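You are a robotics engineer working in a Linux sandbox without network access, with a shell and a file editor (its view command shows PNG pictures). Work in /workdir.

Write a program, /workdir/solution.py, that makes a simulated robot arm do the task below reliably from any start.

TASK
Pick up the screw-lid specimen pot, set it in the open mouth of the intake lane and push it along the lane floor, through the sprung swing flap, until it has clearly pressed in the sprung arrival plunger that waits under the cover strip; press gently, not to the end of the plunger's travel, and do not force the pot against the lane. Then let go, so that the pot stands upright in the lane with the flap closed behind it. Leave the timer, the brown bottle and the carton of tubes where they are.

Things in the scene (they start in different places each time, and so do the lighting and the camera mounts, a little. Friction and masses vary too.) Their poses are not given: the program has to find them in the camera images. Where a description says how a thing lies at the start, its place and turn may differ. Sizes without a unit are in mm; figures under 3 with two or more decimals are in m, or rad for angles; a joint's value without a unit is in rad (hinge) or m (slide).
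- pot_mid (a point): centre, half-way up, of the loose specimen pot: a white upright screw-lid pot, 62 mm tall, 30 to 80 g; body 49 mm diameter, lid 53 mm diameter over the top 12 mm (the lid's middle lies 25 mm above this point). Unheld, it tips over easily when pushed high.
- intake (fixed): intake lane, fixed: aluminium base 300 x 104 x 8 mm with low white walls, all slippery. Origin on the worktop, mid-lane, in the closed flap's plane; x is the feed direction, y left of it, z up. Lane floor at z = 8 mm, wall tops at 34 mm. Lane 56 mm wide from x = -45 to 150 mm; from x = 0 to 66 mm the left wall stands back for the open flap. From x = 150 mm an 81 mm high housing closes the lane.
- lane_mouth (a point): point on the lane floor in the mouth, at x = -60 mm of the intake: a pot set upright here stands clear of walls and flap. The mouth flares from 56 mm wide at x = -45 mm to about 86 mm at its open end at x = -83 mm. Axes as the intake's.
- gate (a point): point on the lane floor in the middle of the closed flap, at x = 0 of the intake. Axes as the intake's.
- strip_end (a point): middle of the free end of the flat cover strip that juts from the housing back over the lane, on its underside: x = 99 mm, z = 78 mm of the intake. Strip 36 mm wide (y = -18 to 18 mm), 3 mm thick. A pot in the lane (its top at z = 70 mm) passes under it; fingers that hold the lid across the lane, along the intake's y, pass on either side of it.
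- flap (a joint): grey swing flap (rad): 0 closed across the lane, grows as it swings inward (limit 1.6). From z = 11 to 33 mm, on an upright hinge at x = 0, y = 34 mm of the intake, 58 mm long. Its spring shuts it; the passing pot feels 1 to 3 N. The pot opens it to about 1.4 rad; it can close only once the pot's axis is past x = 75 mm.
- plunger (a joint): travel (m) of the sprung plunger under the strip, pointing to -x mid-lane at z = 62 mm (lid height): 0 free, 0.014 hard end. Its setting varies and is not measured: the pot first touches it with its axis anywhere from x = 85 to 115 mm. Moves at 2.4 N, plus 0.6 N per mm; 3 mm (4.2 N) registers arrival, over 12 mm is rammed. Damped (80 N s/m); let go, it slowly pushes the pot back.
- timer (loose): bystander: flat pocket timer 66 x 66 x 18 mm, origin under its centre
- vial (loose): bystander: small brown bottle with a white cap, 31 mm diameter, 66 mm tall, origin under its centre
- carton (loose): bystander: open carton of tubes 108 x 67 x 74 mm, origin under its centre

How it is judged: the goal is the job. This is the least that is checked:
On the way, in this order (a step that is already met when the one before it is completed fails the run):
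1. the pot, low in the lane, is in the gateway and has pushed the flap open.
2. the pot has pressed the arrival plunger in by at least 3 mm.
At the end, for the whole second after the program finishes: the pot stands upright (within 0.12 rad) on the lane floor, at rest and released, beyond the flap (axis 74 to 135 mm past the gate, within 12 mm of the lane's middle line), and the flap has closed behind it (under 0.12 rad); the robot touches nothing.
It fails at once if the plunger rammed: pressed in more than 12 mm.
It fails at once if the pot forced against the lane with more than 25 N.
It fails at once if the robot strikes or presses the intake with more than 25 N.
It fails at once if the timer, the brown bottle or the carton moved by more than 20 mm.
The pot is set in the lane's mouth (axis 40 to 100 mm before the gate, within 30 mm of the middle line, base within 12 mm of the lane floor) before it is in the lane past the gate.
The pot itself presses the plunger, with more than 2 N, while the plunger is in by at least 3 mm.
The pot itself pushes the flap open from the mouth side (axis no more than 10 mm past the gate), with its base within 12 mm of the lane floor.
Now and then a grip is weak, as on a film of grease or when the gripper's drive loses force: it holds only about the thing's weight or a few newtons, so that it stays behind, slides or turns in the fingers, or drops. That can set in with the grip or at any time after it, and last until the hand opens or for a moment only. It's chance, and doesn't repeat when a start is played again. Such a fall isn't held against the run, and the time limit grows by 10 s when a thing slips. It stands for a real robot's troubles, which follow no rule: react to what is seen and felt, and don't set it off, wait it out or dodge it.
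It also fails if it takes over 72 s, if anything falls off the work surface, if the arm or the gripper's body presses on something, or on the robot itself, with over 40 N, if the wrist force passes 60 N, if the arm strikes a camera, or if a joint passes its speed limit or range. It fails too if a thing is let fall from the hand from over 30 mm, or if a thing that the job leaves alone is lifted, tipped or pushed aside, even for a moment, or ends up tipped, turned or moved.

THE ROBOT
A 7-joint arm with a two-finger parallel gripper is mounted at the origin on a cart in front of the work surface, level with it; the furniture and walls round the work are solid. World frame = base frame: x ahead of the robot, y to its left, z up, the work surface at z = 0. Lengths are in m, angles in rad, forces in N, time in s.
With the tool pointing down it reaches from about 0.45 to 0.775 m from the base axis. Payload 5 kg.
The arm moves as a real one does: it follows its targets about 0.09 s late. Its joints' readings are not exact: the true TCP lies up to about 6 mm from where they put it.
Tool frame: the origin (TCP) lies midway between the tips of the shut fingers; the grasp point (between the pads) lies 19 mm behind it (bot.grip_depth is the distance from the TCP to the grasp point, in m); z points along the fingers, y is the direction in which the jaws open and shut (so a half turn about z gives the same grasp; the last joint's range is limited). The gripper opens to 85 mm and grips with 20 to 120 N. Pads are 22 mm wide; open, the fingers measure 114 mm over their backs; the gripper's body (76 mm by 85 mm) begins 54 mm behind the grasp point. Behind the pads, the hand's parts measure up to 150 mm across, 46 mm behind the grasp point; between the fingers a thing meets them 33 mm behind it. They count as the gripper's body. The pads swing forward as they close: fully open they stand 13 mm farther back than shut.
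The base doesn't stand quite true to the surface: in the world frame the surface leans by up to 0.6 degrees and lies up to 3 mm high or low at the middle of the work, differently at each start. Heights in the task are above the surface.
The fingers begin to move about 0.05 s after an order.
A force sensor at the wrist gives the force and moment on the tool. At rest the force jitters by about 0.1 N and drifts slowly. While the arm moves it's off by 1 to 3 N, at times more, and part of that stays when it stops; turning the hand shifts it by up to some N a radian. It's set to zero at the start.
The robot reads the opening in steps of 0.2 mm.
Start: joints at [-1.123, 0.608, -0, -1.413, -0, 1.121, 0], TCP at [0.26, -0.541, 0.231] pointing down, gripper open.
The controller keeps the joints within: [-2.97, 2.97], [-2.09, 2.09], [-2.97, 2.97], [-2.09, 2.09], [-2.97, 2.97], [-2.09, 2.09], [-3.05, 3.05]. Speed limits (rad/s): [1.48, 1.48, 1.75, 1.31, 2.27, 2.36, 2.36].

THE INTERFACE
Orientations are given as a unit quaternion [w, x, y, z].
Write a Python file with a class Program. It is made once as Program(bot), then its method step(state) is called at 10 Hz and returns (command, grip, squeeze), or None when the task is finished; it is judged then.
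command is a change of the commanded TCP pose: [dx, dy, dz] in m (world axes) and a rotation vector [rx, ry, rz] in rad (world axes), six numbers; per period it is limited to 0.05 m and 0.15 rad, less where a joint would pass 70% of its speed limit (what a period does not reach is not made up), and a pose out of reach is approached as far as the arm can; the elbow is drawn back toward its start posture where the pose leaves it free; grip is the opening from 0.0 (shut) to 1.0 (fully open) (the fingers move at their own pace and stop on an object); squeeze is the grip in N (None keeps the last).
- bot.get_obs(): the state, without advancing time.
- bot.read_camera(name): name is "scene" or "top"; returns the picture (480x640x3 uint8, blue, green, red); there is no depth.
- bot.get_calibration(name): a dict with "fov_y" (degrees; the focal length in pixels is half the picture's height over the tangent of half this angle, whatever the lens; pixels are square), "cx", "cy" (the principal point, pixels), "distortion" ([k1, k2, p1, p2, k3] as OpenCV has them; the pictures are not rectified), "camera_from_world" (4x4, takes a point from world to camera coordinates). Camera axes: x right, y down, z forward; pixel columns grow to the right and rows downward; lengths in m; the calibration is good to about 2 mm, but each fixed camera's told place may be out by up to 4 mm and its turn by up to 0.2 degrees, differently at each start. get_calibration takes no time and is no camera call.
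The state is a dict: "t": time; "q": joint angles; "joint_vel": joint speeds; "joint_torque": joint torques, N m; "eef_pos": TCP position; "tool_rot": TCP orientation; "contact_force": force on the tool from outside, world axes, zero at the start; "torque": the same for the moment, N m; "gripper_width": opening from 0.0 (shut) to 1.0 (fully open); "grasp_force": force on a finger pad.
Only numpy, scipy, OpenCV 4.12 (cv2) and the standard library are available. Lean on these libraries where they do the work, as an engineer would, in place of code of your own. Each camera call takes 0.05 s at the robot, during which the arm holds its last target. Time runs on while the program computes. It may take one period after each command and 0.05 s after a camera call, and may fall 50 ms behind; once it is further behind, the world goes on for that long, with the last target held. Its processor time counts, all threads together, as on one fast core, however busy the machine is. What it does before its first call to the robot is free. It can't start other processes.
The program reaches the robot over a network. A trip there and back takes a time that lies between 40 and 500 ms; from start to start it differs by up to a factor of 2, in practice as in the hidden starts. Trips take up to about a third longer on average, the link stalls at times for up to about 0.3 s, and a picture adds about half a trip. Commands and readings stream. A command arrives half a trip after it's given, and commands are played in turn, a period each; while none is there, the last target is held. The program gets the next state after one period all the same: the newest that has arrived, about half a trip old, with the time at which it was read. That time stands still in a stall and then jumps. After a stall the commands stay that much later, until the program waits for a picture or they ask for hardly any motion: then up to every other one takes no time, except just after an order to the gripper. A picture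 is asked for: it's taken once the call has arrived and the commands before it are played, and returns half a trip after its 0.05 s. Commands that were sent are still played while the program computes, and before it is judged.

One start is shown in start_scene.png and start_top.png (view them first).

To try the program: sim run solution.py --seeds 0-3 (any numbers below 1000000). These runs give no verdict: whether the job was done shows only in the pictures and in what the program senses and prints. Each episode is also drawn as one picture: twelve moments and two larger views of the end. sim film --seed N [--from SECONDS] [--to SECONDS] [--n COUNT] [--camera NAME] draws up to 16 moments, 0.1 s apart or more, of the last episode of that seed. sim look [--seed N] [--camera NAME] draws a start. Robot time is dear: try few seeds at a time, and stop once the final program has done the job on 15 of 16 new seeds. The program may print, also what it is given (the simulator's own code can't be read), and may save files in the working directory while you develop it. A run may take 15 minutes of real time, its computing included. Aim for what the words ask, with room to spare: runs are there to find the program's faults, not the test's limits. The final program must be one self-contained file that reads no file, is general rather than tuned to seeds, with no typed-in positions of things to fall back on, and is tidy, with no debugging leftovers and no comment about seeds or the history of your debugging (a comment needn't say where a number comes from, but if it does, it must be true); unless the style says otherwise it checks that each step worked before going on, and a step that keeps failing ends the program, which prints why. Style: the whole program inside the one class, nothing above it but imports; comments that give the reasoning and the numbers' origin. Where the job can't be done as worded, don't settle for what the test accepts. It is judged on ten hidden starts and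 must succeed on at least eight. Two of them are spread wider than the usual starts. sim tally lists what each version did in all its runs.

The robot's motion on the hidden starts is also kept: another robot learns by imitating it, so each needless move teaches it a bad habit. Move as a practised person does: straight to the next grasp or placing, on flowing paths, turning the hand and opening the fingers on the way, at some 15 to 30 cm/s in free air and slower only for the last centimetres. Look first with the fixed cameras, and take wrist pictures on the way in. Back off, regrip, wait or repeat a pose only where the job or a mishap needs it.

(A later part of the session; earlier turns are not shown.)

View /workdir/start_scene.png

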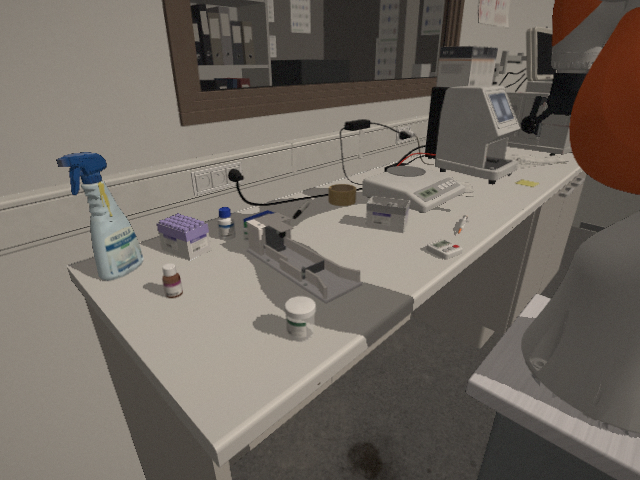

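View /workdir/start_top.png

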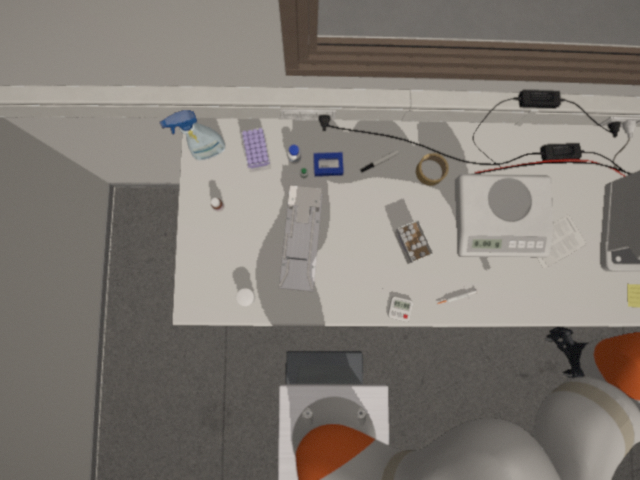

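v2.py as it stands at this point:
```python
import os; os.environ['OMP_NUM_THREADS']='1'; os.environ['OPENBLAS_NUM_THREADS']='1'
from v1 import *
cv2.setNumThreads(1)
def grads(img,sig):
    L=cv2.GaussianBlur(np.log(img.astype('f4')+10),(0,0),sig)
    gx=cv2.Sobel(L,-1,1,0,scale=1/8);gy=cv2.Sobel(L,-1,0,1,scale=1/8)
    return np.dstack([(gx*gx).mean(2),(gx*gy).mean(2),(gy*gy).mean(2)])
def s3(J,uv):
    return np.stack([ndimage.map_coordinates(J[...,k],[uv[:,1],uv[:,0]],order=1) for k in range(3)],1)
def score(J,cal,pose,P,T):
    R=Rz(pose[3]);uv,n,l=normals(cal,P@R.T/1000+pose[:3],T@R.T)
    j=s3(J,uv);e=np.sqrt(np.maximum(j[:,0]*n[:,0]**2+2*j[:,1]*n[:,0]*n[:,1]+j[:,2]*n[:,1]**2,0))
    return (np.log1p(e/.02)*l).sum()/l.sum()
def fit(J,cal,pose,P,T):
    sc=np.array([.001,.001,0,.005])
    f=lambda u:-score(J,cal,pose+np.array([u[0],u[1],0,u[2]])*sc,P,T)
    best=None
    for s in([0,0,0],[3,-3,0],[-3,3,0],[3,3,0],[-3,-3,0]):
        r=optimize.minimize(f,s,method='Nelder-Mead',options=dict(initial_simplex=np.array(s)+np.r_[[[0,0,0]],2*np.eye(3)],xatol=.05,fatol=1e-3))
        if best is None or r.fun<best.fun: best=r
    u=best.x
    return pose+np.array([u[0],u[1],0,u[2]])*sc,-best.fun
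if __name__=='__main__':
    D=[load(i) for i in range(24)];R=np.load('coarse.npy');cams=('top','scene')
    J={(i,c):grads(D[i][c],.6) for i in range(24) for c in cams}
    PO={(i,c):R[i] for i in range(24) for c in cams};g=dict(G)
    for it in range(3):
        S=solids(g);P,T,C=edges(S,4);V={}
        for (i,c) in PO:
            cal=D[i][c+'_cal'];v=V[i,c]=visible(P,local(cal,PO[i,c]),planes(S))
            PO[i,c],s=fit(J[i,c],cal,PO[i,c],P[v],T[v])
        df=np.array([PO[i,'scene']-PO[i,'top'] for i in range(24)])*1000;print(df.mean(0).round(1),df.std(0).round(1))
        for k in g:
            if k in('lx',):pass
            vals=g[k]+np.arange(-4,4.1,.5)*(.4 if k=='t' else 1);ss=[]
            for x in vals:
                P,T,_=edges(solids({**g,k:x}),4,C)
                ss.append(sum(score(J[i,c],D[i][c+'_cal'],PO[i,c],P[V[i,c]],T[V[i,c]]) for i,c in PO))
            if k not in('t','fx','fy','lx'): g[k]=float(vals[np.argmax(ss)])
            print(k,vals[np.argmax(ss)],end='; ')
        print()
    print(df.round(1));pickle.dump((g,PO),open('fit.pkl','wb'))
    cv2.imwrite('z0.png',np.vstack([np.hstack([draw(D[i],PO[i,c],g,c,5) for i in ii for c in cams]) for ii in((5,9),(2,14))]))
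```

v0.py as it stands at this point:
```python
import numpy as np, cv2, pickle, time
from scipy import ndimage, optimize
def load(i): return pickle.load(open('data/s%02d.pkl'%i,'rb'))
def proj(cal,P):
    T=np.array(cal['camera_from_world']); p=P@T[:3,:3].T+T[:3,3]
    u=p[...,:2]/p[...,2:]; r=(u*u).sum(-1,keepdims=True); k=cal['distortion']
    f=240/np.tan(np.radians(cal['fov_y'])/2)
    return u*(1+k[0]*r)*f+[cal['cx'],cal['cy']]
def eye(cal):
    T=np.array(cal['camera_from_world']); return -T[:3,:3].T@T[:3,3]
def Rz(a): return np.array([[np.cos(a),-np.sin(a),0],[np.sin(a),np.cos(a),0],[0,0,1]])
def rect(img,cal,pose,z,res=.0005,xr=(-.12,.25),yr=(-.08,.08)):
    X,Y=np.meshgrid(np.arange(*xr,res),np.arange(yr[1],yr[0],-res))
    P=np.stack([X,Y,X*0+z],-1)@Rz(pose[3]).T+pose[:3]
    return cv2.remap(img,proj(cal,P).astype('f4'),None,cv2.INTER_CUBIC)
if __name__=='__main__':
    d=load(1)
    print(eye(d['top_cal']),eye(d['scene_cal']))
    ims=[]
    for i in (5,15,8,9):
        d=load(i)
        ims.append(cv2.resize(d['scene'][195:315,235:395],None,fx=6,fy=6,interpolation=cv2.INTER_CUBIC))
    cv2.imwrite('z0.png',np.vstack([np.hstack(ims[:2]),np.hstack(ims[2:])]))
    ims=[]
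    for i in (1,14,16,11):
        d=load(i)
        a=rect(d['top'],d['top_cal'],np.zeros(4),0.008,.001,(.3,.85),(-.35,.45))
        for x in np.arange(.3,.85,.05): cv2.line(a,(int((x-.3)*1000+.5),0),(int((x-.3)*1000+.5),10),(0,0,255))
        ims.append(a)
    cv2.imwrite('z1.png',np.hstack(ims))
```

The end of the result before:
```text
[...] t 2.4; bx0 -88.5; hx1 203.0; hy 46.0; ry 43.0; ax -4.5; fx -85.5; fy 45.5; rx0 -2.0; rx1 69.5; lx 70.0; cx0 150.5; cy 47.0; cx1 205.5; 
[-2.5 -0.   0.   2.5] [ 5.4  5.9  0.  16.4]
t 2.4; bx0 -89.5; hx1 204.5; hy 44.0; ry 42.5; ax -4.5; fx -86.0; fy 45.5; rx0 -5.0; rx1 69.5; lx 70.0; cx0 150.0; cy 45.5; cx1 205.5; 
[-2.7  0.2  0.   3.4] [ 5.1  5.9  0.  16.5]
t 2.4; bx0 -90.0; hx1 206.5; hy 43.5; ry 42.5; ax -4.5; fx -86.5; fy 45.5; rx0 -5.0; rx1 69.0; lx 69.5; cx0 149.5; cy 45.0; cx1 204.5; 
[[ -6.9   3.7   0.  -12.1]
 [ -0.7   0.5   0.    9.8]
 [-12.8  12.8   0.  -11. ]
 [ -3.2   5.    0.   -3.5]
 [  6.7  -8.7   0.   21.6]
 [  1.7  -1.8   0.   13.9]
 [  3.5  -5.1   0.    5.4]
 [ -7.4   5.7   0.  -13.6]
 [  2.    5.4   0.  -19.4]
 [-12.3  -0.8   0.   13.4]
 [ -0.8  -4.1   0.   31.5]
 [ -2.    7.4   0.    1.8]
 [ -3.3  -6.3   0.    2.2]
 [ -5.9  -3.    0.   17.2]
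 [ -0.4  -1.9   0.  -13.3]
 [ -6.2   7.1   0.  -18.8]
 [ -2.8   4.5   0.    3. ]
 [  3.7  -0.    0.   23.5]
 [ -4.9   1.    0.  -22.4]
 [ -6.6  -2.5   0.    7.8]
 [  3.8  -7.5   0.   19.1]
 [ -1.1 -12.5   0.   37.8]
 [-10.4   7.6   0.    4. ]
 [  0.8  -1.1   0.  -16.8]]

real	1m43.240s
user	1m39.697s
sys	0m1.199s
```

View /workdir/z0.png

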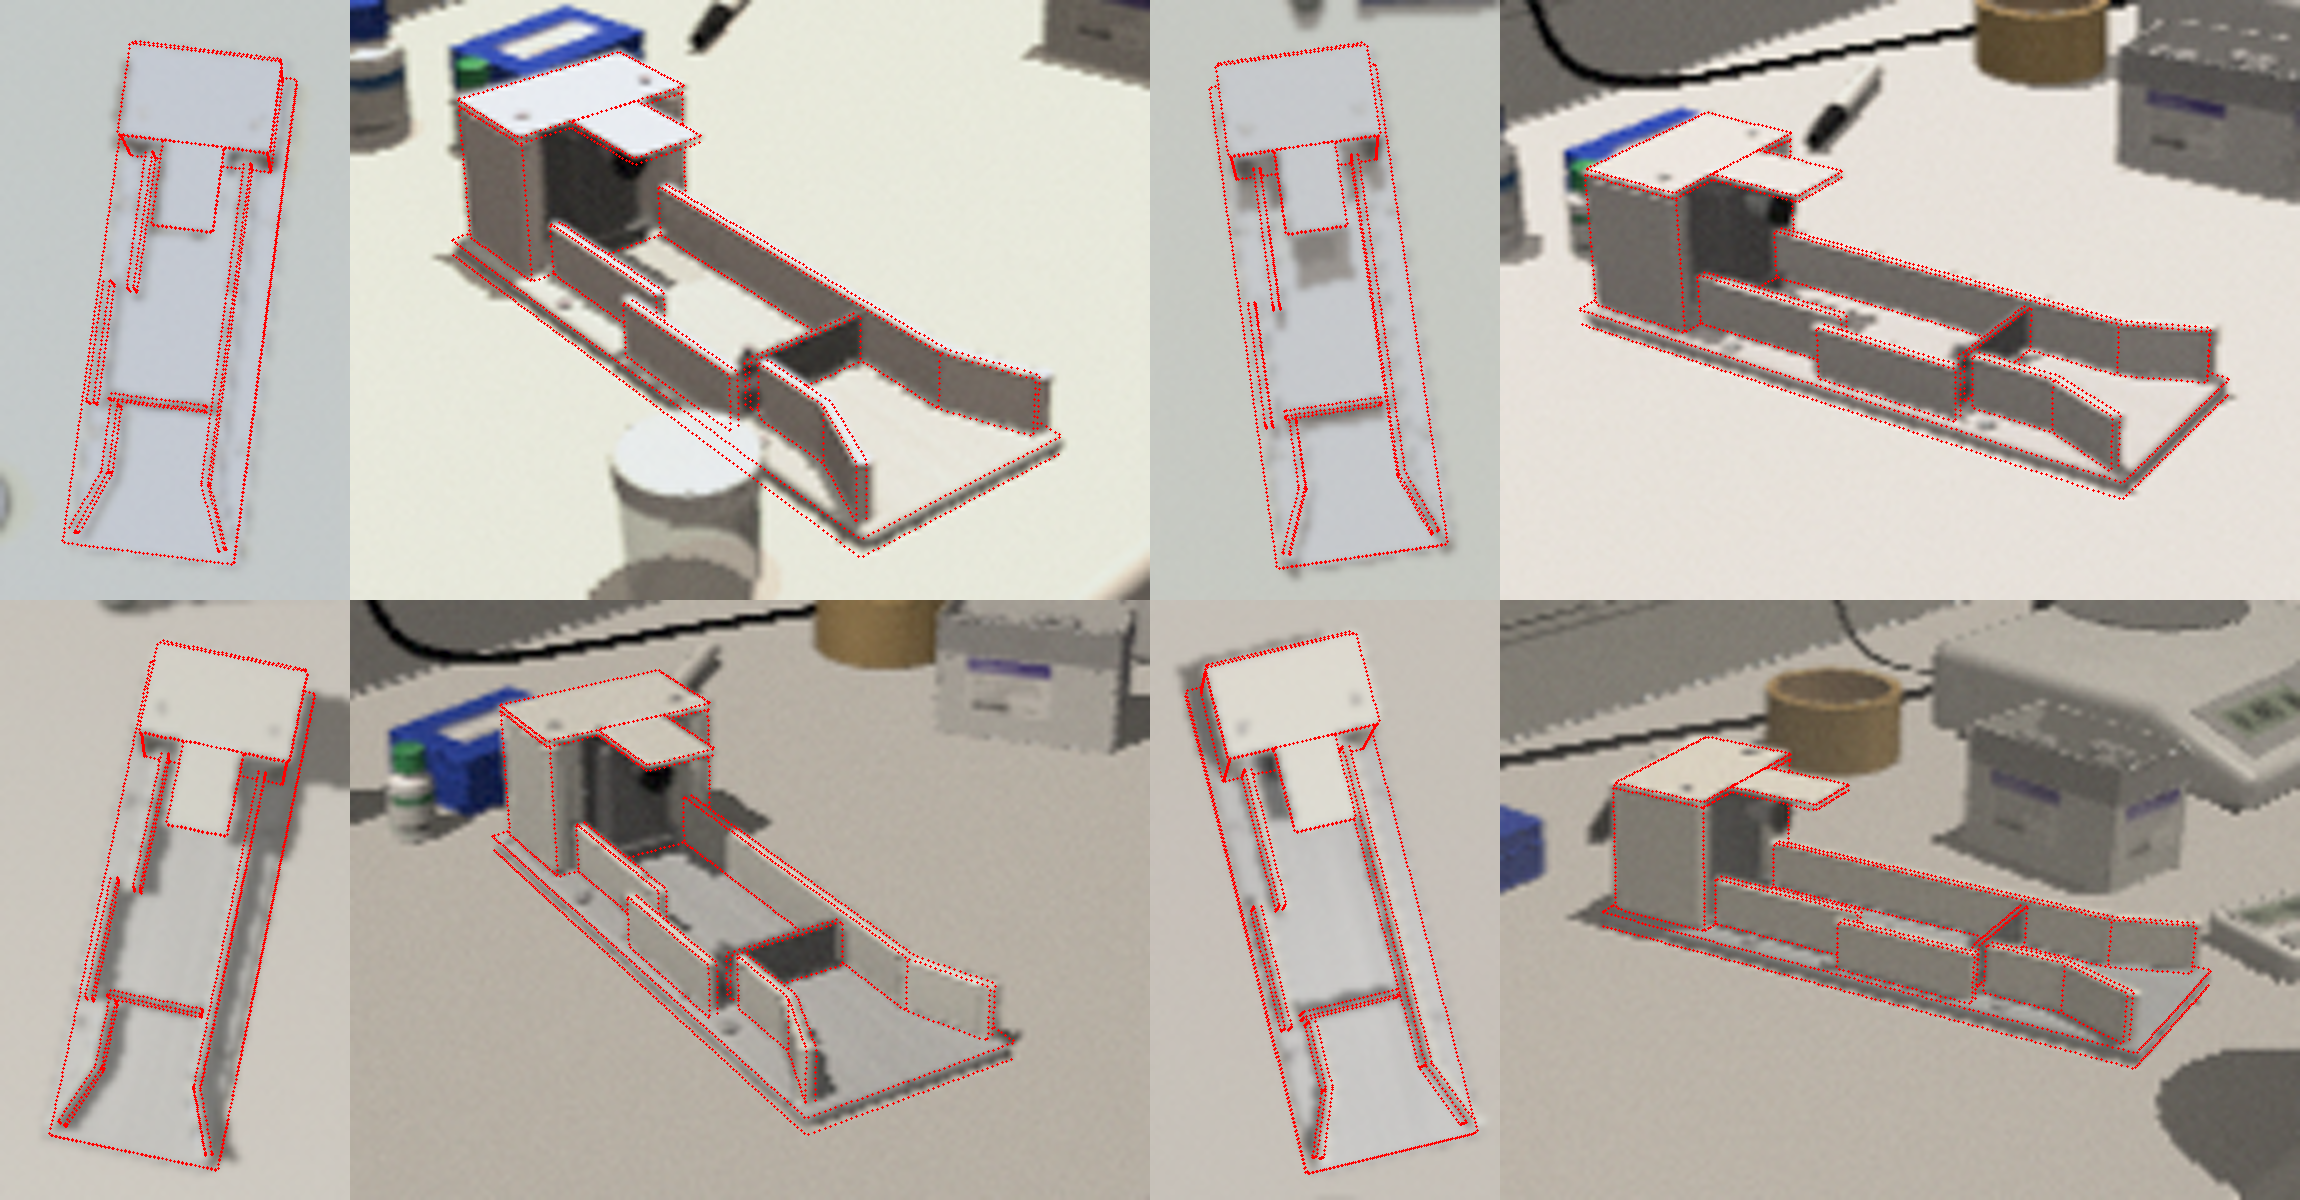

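```bash
cd /workdir; cat > vision_part.py <<'E'
    # ------------------------------------------------------------------ cameras

    def look(self, *names):
        """Take pictures; keep each as a log image, so that an edge is as strong in shadow as in light."""
        for name in names:
            self.image[name] = np.log(self.bot.read_camera(name).astype(np.float32) + 10)

    def project(self, name, points):
        """World points to pixels. cv2.projectPoints is too slow for whole maps, as it also makes Jacobians."""
        cal = self.cal[name]
        to_cam = np.asarray(cal["camera_from_world"])
        p = points @ to_cam[:3, :3].T + to_cam[:3, 3]
        x, y = p[..., 0] / p[..., 2], p[..., 1] / p[..., 2]
        k1, k2, p1, p2, k3 = cal["distortion"]
        r2 = x * x + y * y
        radial = 1 + r2 * (k1 + r2 * (k2 + r2 * k3))
        lens = np.stack([x * radial + 2 * p1 * x * y + p2 * (r2 + 2 * x * x),
                         y * radial + 2 * p2 * x * y + p1 * (r2 + 2 * y * y)], -1)
        focal = 240 / np.tan(np.radians(cal["fov_y"]) / 2)
        return lens * focal + [cal["cx"], cal["cy"]] + self.shift[name]

    def eye(self, name):
        return np.linalg.inv(self.cal[name]["camera_from_world"])[:3, 3]

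    def sample(self, name, pixels):
        return cv2.remap(self.image[name], pixels.astype(np.float32), None, cv2.INTER_CUBIC,
                         borderMode=cv2.BORDER_REPLICATE)

    # ------------------------------------------------------------------ shapes
    # A shape takes the camera's place in the thing's own frame and gives points on the
    # edges seen from there, with the edges' directions.

    def intake_shape(self, eye):
        """The edges of the intake's blocks, less those that a block hides."""
        points, tangents = self.intake_edges
        ray = eye - points
        ray /= np.linalg.norm(ray, axis=1, keepdims=True)
        normal, offset = self.intake_faces[..., :3], self.intake_faces[..., 3]
        room = offset - 5e-5 - np.tensordot(points, normal, (1, 2))
        rate = np.tensordot(ray, normal, (1, 2))
        cross = room / np.where(np.abs(rate) < 1e-9, 1e-9, rate)
        enter = np.where(rate < 0, cross, 0).max(2)
        leave = np.where(rate >= 0, cross, np.inf).min(2)
        seen = ~(leave > enter).any(1)
        return points[seen], tangents[seen]

    def build_intake(self):
        """The intake as upright four-sided blocks, in mm. The lane, flap and strip are as in the task;
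        the wall thickness, the recess and the ends of base and housing were fitted to camera pictures."""
        def box(x0, x1, y0, y1, z0, z1):
            return [(x0, y0), (x1, y0), (x1, y1), (x0, y1)], z0, z1

        blocks = [box(-90, 210, -52, 52, 0, 8), box(150, 205, -45, 45, 8, 81), box(99, 150, -18, 18, 78, 81),
                  box(-45, 150, -32, -28, 8, 34), box(-45, -5, 28, 32, 8, 34), box(-3, 69, 42, 46, 8, 34),
                  box(68, 150, 28, 32, 8, 34), box(-1.5, 1.5, -24, 34, 11, 33),
                  ([(-85, 44), (-45, 28), (-45, 32), (-83.5, 47.5)], 8, 34),
                  ([(-83.5, -47.5), (-45, -32), (-45, -28), (-85, -44)], 8, 34)]
        points, tangents, faces = [], [], []
        for corners, z0, z1 in blocks:
            planes = [[0, 0, 1, z1 / 1000], [0, 0, -1, -z0 / 1000]]
            for a, b in zip(corners, corners[1:] + corners[:1]):
                out = np.array([b[1] - a[1], a[0] - b[0]]) / math.dist(a, b)
                planes.append([*out, 0, out @ a / 1000])
                for p, q in ((*a, z0), (*b, z0)), ((*a, z1), (*b, z1)), ((*a, z0), (*a, z1)):
                    length = math.dist(p, q)
                    if length > 12:
                        along = np.linspace(p, q, int(length / 5) + 2)[1:-1]
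                        points += list(along / 1000)
                        tangents += [np.subtract(q, p) / length] * len(along)
            faces.append(planes)
        self.intake_edges = np.array(points), np.array(tangents)
        self.intake_faces = np.array(faces)

    def pot_shape(self, eye):
        """The pot's rims and flanks; the origin is the middle of its base."""
        angle = np.linspace(0, 2 * np.pi, 40, endpoint=False)
        out = np.c_[np.cos(angle), np.sin(angle), 0 * angle]
        around = np.cross(self.UP, out)
        lid_z = self.POT_HEIGHT - self.LID_HEIGHT
        points, tangents = [], []
        for radius, z, end_seen in ((self.LID_RADIUS, self.POT_HEIGHT, eye[2] > self.POT_HEIGHT),
                                    (self.LID_RADIUS, lid_z, False), (self.POT_RADIUS, 0, eye[2] < 0)):
            # Seen nearly along the axis, the lid covers the rims under it.
            seen = end_seen | (out @ eye > 0.1 * np.linalg.norm(eye)) & (np.hypot(*eye[:2]) > 0.4 * eye[2])
            points += list(out[seen] * radius + self.UP * z)
            tangents += list(around[seen])
        if np.hypot(*eye[:2]) > 0.4 * abs(eye[2]):
            side = np.cross(self.UP, eye) / np.hypot(*eye[:2])
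            for z in np.arange(0.003, self.POT_HEIGHT, 0.004):
                radius = self.LID_RADIUS if z > lid_z else self.POT_RADIUS
                points += [side * radius + self.UP * z, -side * radius + self.UP * z]
                tangents += [self.UP] * 2
        return np.array(points), np.array(tangents)

    # ------------------------------------------------------------------ finding things

    def edge_map(self, name, grid, z):
        """The picture laid onto the level plane at height z, as edge directions: a complex number of twice
        the edge normal's angle, of size near 1 at any clear edge, so that faint white-on-white edges count."""
        plane = np.dstack([*np.meshgrid(*grid, indexing="ij"), np.full((len(grid[0]), len(grid[1])), z)])
        flat = cv2.GaussianBlur(self.sample(name, self.project(name, plane)), (0, 0), 0.7)
        g = cv2.Sobel(flat, -1, 0, 1, scale=1 / 8) + 1j * cv2.Sobel(flat, -1, 1, 0, scale=1 / 8)
        return (g * g).mean(2) / ((np.abs(g) ** 2).mean(2) + self.FAINT ** 2)

    def vote(self, edges, points, tangents):
        """For every second cell of an edge map: how well a level outline placed there agrees with it."""
        cells = np.round(points[:, :2] / self.CELL).astype(int)
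        pad = np.abs(cells).max()
        padded = np.pad(edges.astype(np.complex64), pad)
        rows, cols = edges.shape
        total = 0
        for (i, j), (tx, ty, _) in zip(cells + pad, tangents):
            total = total + padded[i:i + rows:2, j:j + cols:2] * complex(ty, tx) ** 2
        return total.real

    def fit(self, names, shape, place, turn, slack, shift_slack):
        """Draw a shape onto the edges in the pictures. slack is how far (one sigma) its place and turn may
        move, shift_slack how far in pixels each camera's calibration may be out.
        Returns place, turn, each camera's pixel shift, and the share of the outline found in each picture."""
        offsets = np.arange(-8, 8.01, 0.5)
        count = 6 + 2 * len(names)
        prior = np.diag(1 / np.r_[slack, [shift_slack] * (count - 6)] ** 2)
        rows, strengths, owner = [], [], []
        for k, name in enumerate(names):
            points, tangents = shape(turn.inv().apply(self.eye(name) - place))
            arm = turn.apply(points)
            pixel = self.project(name, place + arm)
            slope = np.stack([(self.project(name, place + arm + 1e-4 * e) - pixel) / 1e-4 for e in np.eye(3)], 2)
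            along = np.einsum("nij,nj->ni", slope, turn.apply(tangents))
            length = np.linalg.norm(along, axis=1)
            keep = length > 0.3 * length.max()  # an edge seen end-on says nothing
            along = along / length[:, None]
            normal = along[:, ::-1] * [-1, 1]
            pull = np.einsum("ni,nij->nj", normal, slope)
            row = np.zeros((len(pixel), count))
            row[:, :6] = np.c_[pull, np.cross(arm, pull)]
            row[:, 6 + 2 * k:8 + 2 * k] = normal
            # The brightness step across the edge, less any along it, at each offset from where it is expected.
            line = pixel[:, None] + offsets[:, None] * normal[:, None]
            across, lengthwise = (
                np.mean((self.sample(name, line + 0.6 * d[:, None]) - self.sample(name, line - 0.6 * d[:, None])) ** 2, 2)
                for d in (normal, along))
            step = np.sqrt(np.maximum(across - lengthwise, 0))
            rows.append(row[keep])
            strengths.append((step / (step + 2 * self.FAINT))[keep] ** 2)
            owner += [k] * keep.sum()
        rows, strengths = np.vstack(rows), np.vstack(strengths)
        change = np.zeros(count)
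        for width in np.geomspace(2.5, 0.6, 40):  # from wide to narrow, so as not to stick on a nearby edge
            at = rows @ change
            near = np.exp(-0.5 * ((offsets - at[:, None]) / width) ** 2)
            near /= near.sum(1, keepdims=True) + 1e-9
            found = (near * strengths).sum(1)
            target = (near * strengths) @ offsets / (found + 1e-9)
            weighted = rows.T * (found / (found + 0.1))
            change = np.linalg.solve(weighted @ rows + prior, weighted @ target)
        shares = np.bincount(owner, found) / np.bincount(owner)
        return place + change[:3], Rotation.from_rotvec(change[3:6]) * turn, change[6:].reshape(-1, 2), shares

    def find_intake(self):
        """Vote over place and heading with the three levels of edges seen from above, then fit in full."""
        grid = np.arange(0.3, 0.85, self.CELL), np.arange(-0.42, 0.42, self.CELL)
        points, tangents = self.intake_shape(self.UP * 10)
        levels = []
        for z in self.FLOOR, 0.034, 0.081:
            edges = ndimage.gaussian_filter(sum(self.edge_map(name, grid, z) for name in self.CAMERAS), 1.0)
            level = np.flatnonzero((np.abs(points[:, 2] - z) < 0.002) & (tangents[:, 2] == 0))[::4]
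            levels.append((edges, points[level], tangents[level]))
        best = -np.inf
        # The whole lane is within reach only if it leads roughly away from the robot.
        for heading in np.radians(np.arange(-54, 55, 3)):
            trial = Rotation.from_rotvec(self.UP * heading)
            votes = sum(self.vote(edges, trial.apply(p), trial.apply(t)) for edges, p, t in levels)
            if votes.max() > best:
                i, j = np.unravel_index(votes.argmax(), votes.shape)
                best, turn, place = votes.max(), trial, np.array([grid[0][2 * i], grid[1][2 * j], 0])
        # The height, lean and pixel slacks are about half the bounds that the task gives.
        place, turn, shifts, shares = self.fit(self.CAMERAS, self.intake_shape, place, turn,
                                               [0.02, 0.02, 0.002, 0.005, 0.005, 0.1], 1.3)
        for name, shift in zip(self.CAMERAS, shifts):
            self.shift[name] = self.shift[name] + shift
        self.origin, self.axes = place, turn.as_matrix()
        return shares

    def find_pot(self, names, grid):
        """Vote for the lid's circle, then fit the whole pot at the best few places. Gives its base, or None."""
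        angle = np.linspace(0, 2 * np.pi, 48, endpoint=False)
        out = np.c_[np.cos(angle), np.sin(angle), 0 * angle]
        votes = sum(self.vote(ndimage.gaussian_filter(self.edge_map(name, grid, self.origin[2] + self.POT_HEIGHT), 0.7),
                              out * self.LID_RADIUS, np.cross(self.UP, out)) for name in names)
        peaks = np.argwhere(votes == ndimage.maximum_filter(votes, 7))
        found = []
        for i, j in peaks[np.argsort(-votes[tuple(peaks.T)])][:6]:
            place = self.to_lane([grid[0][2 * i], grid[1][2 * j], 0]) * [1, 1, 0]
            place, _, _, shares = self.fit(names, self.pot_shape, self.to_world(place), Rotation.from_matrix(self.axes),
                                           [0.02, 0.02, 0.001, 1e-4, 1e-4, 1e-4], 0.4)
            found.append((shares, place, votes[i,j]/48))
        found.sort(key=lambda f: -f[0].prod())
        return found

    def to_world(self, point):
        return self.origin + self.axes @ point

    def to_lane(self, point):
        return (point - self.origin) @ self.axes
E
cat > tv.py <<'E'
import os; os.environ['OMP_NUM_THREADS']='1'; os.environ['OPENBLAS_NUM_THREADS']='1'
import numpy as np,cv2,pickle,time,math,sys
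from scipy import ndimage
from scipy.spatial.transform import Rotation
cv2.setNumThreads(1);np.set_printoptions(suppress=True,linewidth=200)
exec('''class P:
    UP=np.array([0,0,1.]);CAMERAS=("top","scene");POT_HEIGHT=.062;LID_HEIGHT=.012;LID_RADIUS=.0265;POT_RADIUS=.0245;FAINT=.012;CELL=.0025;FLOOR=.008
'''+open('vision_part.py').read())
class B:
    def __init__(s,d):s.d=d
    def read_camera(s,n):return s.d[n]
def ov(p,d,c,shape,place,turn,w,k):
    pts,_=shape(turn.inv().apply(p.eye(c)-place));uv=p.project(c,place+turn.apply(pts));m=((uv.max(0)+uv.min(0))/2).astype(int);o=m-w
    im=cv2.resize(d[c][o[1]:o[1]+2*w,o[0]:o[0]+2*w],None,fx=k,fy=k,interpolation=cv2.INTER_CUBIC)
    for q in (uv-o+.5)*k: cv2.circle(im,(int(q[0]),int(q[1])),1,(0,0,255),-1)
    return im
ims=[];g,PO=pickle.load(open('fit.pkl','rb'))
for i in range(24):
    d=pickle.load(open('data/s%02d.pkl'%i,'rb'));p=P();p.bot=B(d);p.image={};p.cal={c:d[c+'_cal'] for c in p.CAMERAS};p.shift={c:np.zeros(2) for c in p.CAMERAS};p.build_intake()
    t=time.process_time();p.look(*p.CAMERAS);sh=p.find_intake();t1=time.process_time()
    f=p.find_pot(p.CAMERAS,(np.arange(.3,.8,.0025),np.arange(-.5,.5,.0025)));t2=time.process_time()
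    r=Rotation.from_matrix(p.axes)
    print(i,(p.origin*1000).round(1),(r.as_rotvec()*1000).round(0),'dtop',((np.r_[p.origin,r.as_rotvec()[2]]-PO[i,'top'])*1000).round(0),np.r_[p.shift['top'],p.shift['scene']].round(1),sh.round(2),'%.2f %.2f'%(t1-t,t2-t1),'|',(f[0][1]*1000).round(),f[0][0].round(2),round(f[0][2],2),'2nd',(f[1][1][:2]*1000).round(),f[1][0].round(2),round(f[1][2],2))
    ims.append(np.hstack([ov(p,d,'top',p.pot_shape,f[0][1],r,15,8),ov(p,d,'scene',p.pot_shape,f[0][1],r,30,4)]))
cv2.imwrite('z0.png',np.vstack([np.hstack(ims[i:i+4]) for i in range(0,24,4)]))
E
python3 tv.py
```

View /workdir/z0.png

```text
0 [488.9 -96.6  -1. ] [  -3.   -2. -291.] dtop [-2.  2. -1. -6.] [ 0.  -1.2  1.2  0.4] [0.37 0.63] 0.77 0.15 | [ 789. -291.    1.] [0.59 0.3 ] 0.7 2nd [ 628. -284.] [0.48 0.31] 0.58
1 [499.8   0.9  -0.7] [  4.   4. 262.] dtop [ 3. -3. -1.  1.] [-1.3  0.7  0.   0.8] [0.56 0.61] 0.71 0.17 | [ 773. -289.   -3.] [0.48 0.49] 0.71 2nd [ 628. -215.] [0.51 0.41] 0.67
2 [524.   79.3  -1.6] [  -1.   -4. -245.] dtop [ -4.   5.  -2. -11.] [ 1.6 -1.8  0.   1.9] [0.5  0.58] 0.80 0.18 | [ 780. -290.   -1.] [0.7  0.45] 0.78 2nd [ 660. -223.] [0.53 0.29] 0.63
3 [537.6 -40.   -0.9] [ 2. -8. 38.] dtop [-1.  2. -1.  8.] [ 0.9 -0.7 -0.4  0.2] [0.42 0.65] 0.76 0.17 | [ 779. -295.    0.] [0.48 0.48] 0.7 2nd [424. 362.] [0.38 0.56] 1.11
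4 [524.3 -33.7   1.1] [  -1.    2. -258.] dtop [ 1. -2.  1.  9.] [-0.6  0.3 -0.4 -1.3] [0.28 0.65] 0.82 0.17 | [ 777. -294.    0.] [0.46 0.35] 0.68 2nd [ 678. -187.] [0.43 0.32] 0.67
5 [485.6 152.7  -0.5] [   2.   -5. -126.] dtop [ 2. -5. -1. 19.] [ 1.   0.9 -0.9  0.2] [0.33 0.63] 0.78 0.17 | [ 775. -288.   -0.] [0.48 0.48] 0.76 2nd [ 627. -242.] [0.51 0.44] 0.7
6 [503.   14.1   1.2] [  4.  -0. -74.] dtop [-0. -2.  1.  4.] [-0.4  0.2 -0.7 -0.7] [0.27 0.62] 0.81 0.15 | [ 779. -295.   -0.] [0.45 0.43] 0.64 2nd [ 608. -244.] [0.49 0.38] 0.63
7 [518.   93.4  -1.1] [   2.   -7. -163.] dtop [-3.  3. -1. -9.] [ 0.2 -1.3  0.3  0.5] [0.31 0.64] 0.77 0.17 | [446. 437.  -1.] [0.47 0.52] 1.1 2nd [ 776. -291.] [0.47 0.45] 0.67
8 [491.8 133.3  -0.5] [ -3.  -8. 179.] dtop [ 2.  5. -0. -8.] [ 1.3  0.3 -0.4 -0.2] [0.38 0.6 ] 0.68 0.15 | [ 781. -289.    2.] [0.53 0.45] 0.87 2nd [ 597. -224.] [0.52 0.39] 0.74
9 [522.9  67.1  -1.5] [  3.  -3. 172.] dtop [-6. -5. -2. 18.] [-0.8 -1.9  0.7  0.9] [0.33 0.65] 0.79 0.19 | [ 777. -293.   -2.] [0.56 0.51] 0.75 2nd [ 629. -203.] [0.54 0.37] 0.65
10 [491.6  28.9   1.2] [   5.    3. -221.] dtop [-3. -2.  1. 19.] [-0.7 -1.  -0.3 -0.2] [0.5  0.57] 0.80 0.16 | [435. 216.   2.] [0.42 0.43] 1.25 2nd [ 773. -294.] [0.44 0.4 ] 0.62
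11 [474.   78.3   0. ] [  -5.   -3. -273.] dtop [-1.  7.  0. -7.] [ 2.1 -0.4 -0.3  0.5] [0.46 0.54] 0.79 0.16 | [ 770. -288.    2.] [0.48 0.43] 0.66 2nd [367. 416.] [0.42 0.38] 1.33
12 [483.4 147.5  -0.5] [  -1.   -9. -191.] dtop [-3. -5. -1. 11.] [ 0.7 -0.7  0.3 -0.5] [0.32 0.67] 0.95 0.21 | [ 786. -283.    3.] [0.54 0.48] 0.95 2nd [ 634. -176.] [0.54 0.4 ] 0.67
13 [515.8 143.3  -0.2] [  -0.   -6. -134.] dtop [-6. -2. -0. 23.] [ 0.7 -1.5  0.5 -0.3] [0.38 0.64] 0.94 0.21 | [484. 357.  -1.] [0.41 0.53] 1.26 2nd [ 771. -290.] [0.46 0.46] 0.72
14 [516.3 -90.1  -0.3] [  2.  -6. 212.] dtop [ 0. -1. -0.  0.] [-0.4 -0.   0.1 -0.1] [0.54 0.6 ] 0.93 0.16 | [ 790. -278.    0.] [0.5  0.41] 0.68 2nd [378. 228.] [0.48 0.41] 1.33
15 [457.  152.6  -1.9] [   3.   -5. -275.] dtop [ 0.  2. -2. -7.] [ 0.2 -0.5  0.7  1.3] [0.31 0.62] 0.70 0.17 | [ 770. -288.   -2.] [0.44 0.46] 0.83 2nd [ 608. -247.] [0.46 0.39] 0.58
16 [481.  -84.9   0. ] [  1.  -1. -99.] dtop [-1.  2.  0.  4.] [ 1.1 -0.3 -0.8  0.4] [0.52 0.67] 0.75 0.17 | [ 777. -291.   -0.] [0.59 0.41] 0.81 2nd [ 676. -271.] [0.5  0.41] 0.63
17 [541.8 -84.   -0.5] [  2.   1. -92.] dtop [ 2. -1. -0. 16.] [ 0.   0.7 -1.2 -0.2] [0.45 0.63] 0.74 0.18 | [421. 220.   0.] [0.42 0.5 ] 1.25 2nd [ 773. -292.] [0.46 0.45] 0.73
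18 [531.   77.6  -1.7] [  -1.  -10. -245.] dtop [ -1.   1.  -2. -10.] [-0.1 -0.4  1.3 -0.1] [0.39 0.63] 0.69 0.17 | [ 786. -285.    1.] [0.51 0.42] 0.74 2nd [441. 278.] [0.41 0.51] 1.15
19 [505.3  -7.   -0. ] [   4.   -2. -271.] dtop [-5. -3. -0.  4.] [-0.7 -1.7  0.3  0.2] [0.49 0.65] 0.86 0.20 | [ 782. -286.   -1.] [0.56 0.44] 0.71 2nd [443. 435.] [0.47 0.47] 1.29
20 [525.6  65.5   0.5] [ 1. -2.  8.] dtop [-0. -4.  1. 11.] [-0.8 -0.3 -0.1 -0.6] [0.47 0.49] 0.86 0.18 | [ 775. -306.    1.] [0.4  0.45] 0.72 2nd [416. 358.] [0.4  0.38] 0.96
21 [523.5  62.2   2.3] [   4.    7. -257.] dtop [-5. -6.  2. 20.] [-1.7 -1.5  0.2 -0.6] [0.46 0.61] 0.85 0.17 | [ 781. -284.   -1.] [0.61 0.5 ] 0.78 2nd [514. 332.] [0.45 0.46] 1.16
22 [ 479.  -110.4   -1.2] [ 2.  1. 85.] dtop [-2. -1. -1.  1.] [-0.2 -0.8  0.3  1.7] [0.4  0.64] 0.90 0.18 | [ 618. -221.   -2.] [0.5 0.4] 0.6 2nd [ 575. -265.] [0.53 0.35] 0.54
23 [491.3 -43.6  -0.8] [  -4.   -7. -220.] dtop [-1.  3. -1. -9.] [ 0.7 -0.6  0.6 -0.6] [0.45 0.59] 0.85 0.18 | [572. 276.  -2.] [0.51 0.43] 1.45 2nd [ 776. -297.] [0.38 0.39] 0.6
```

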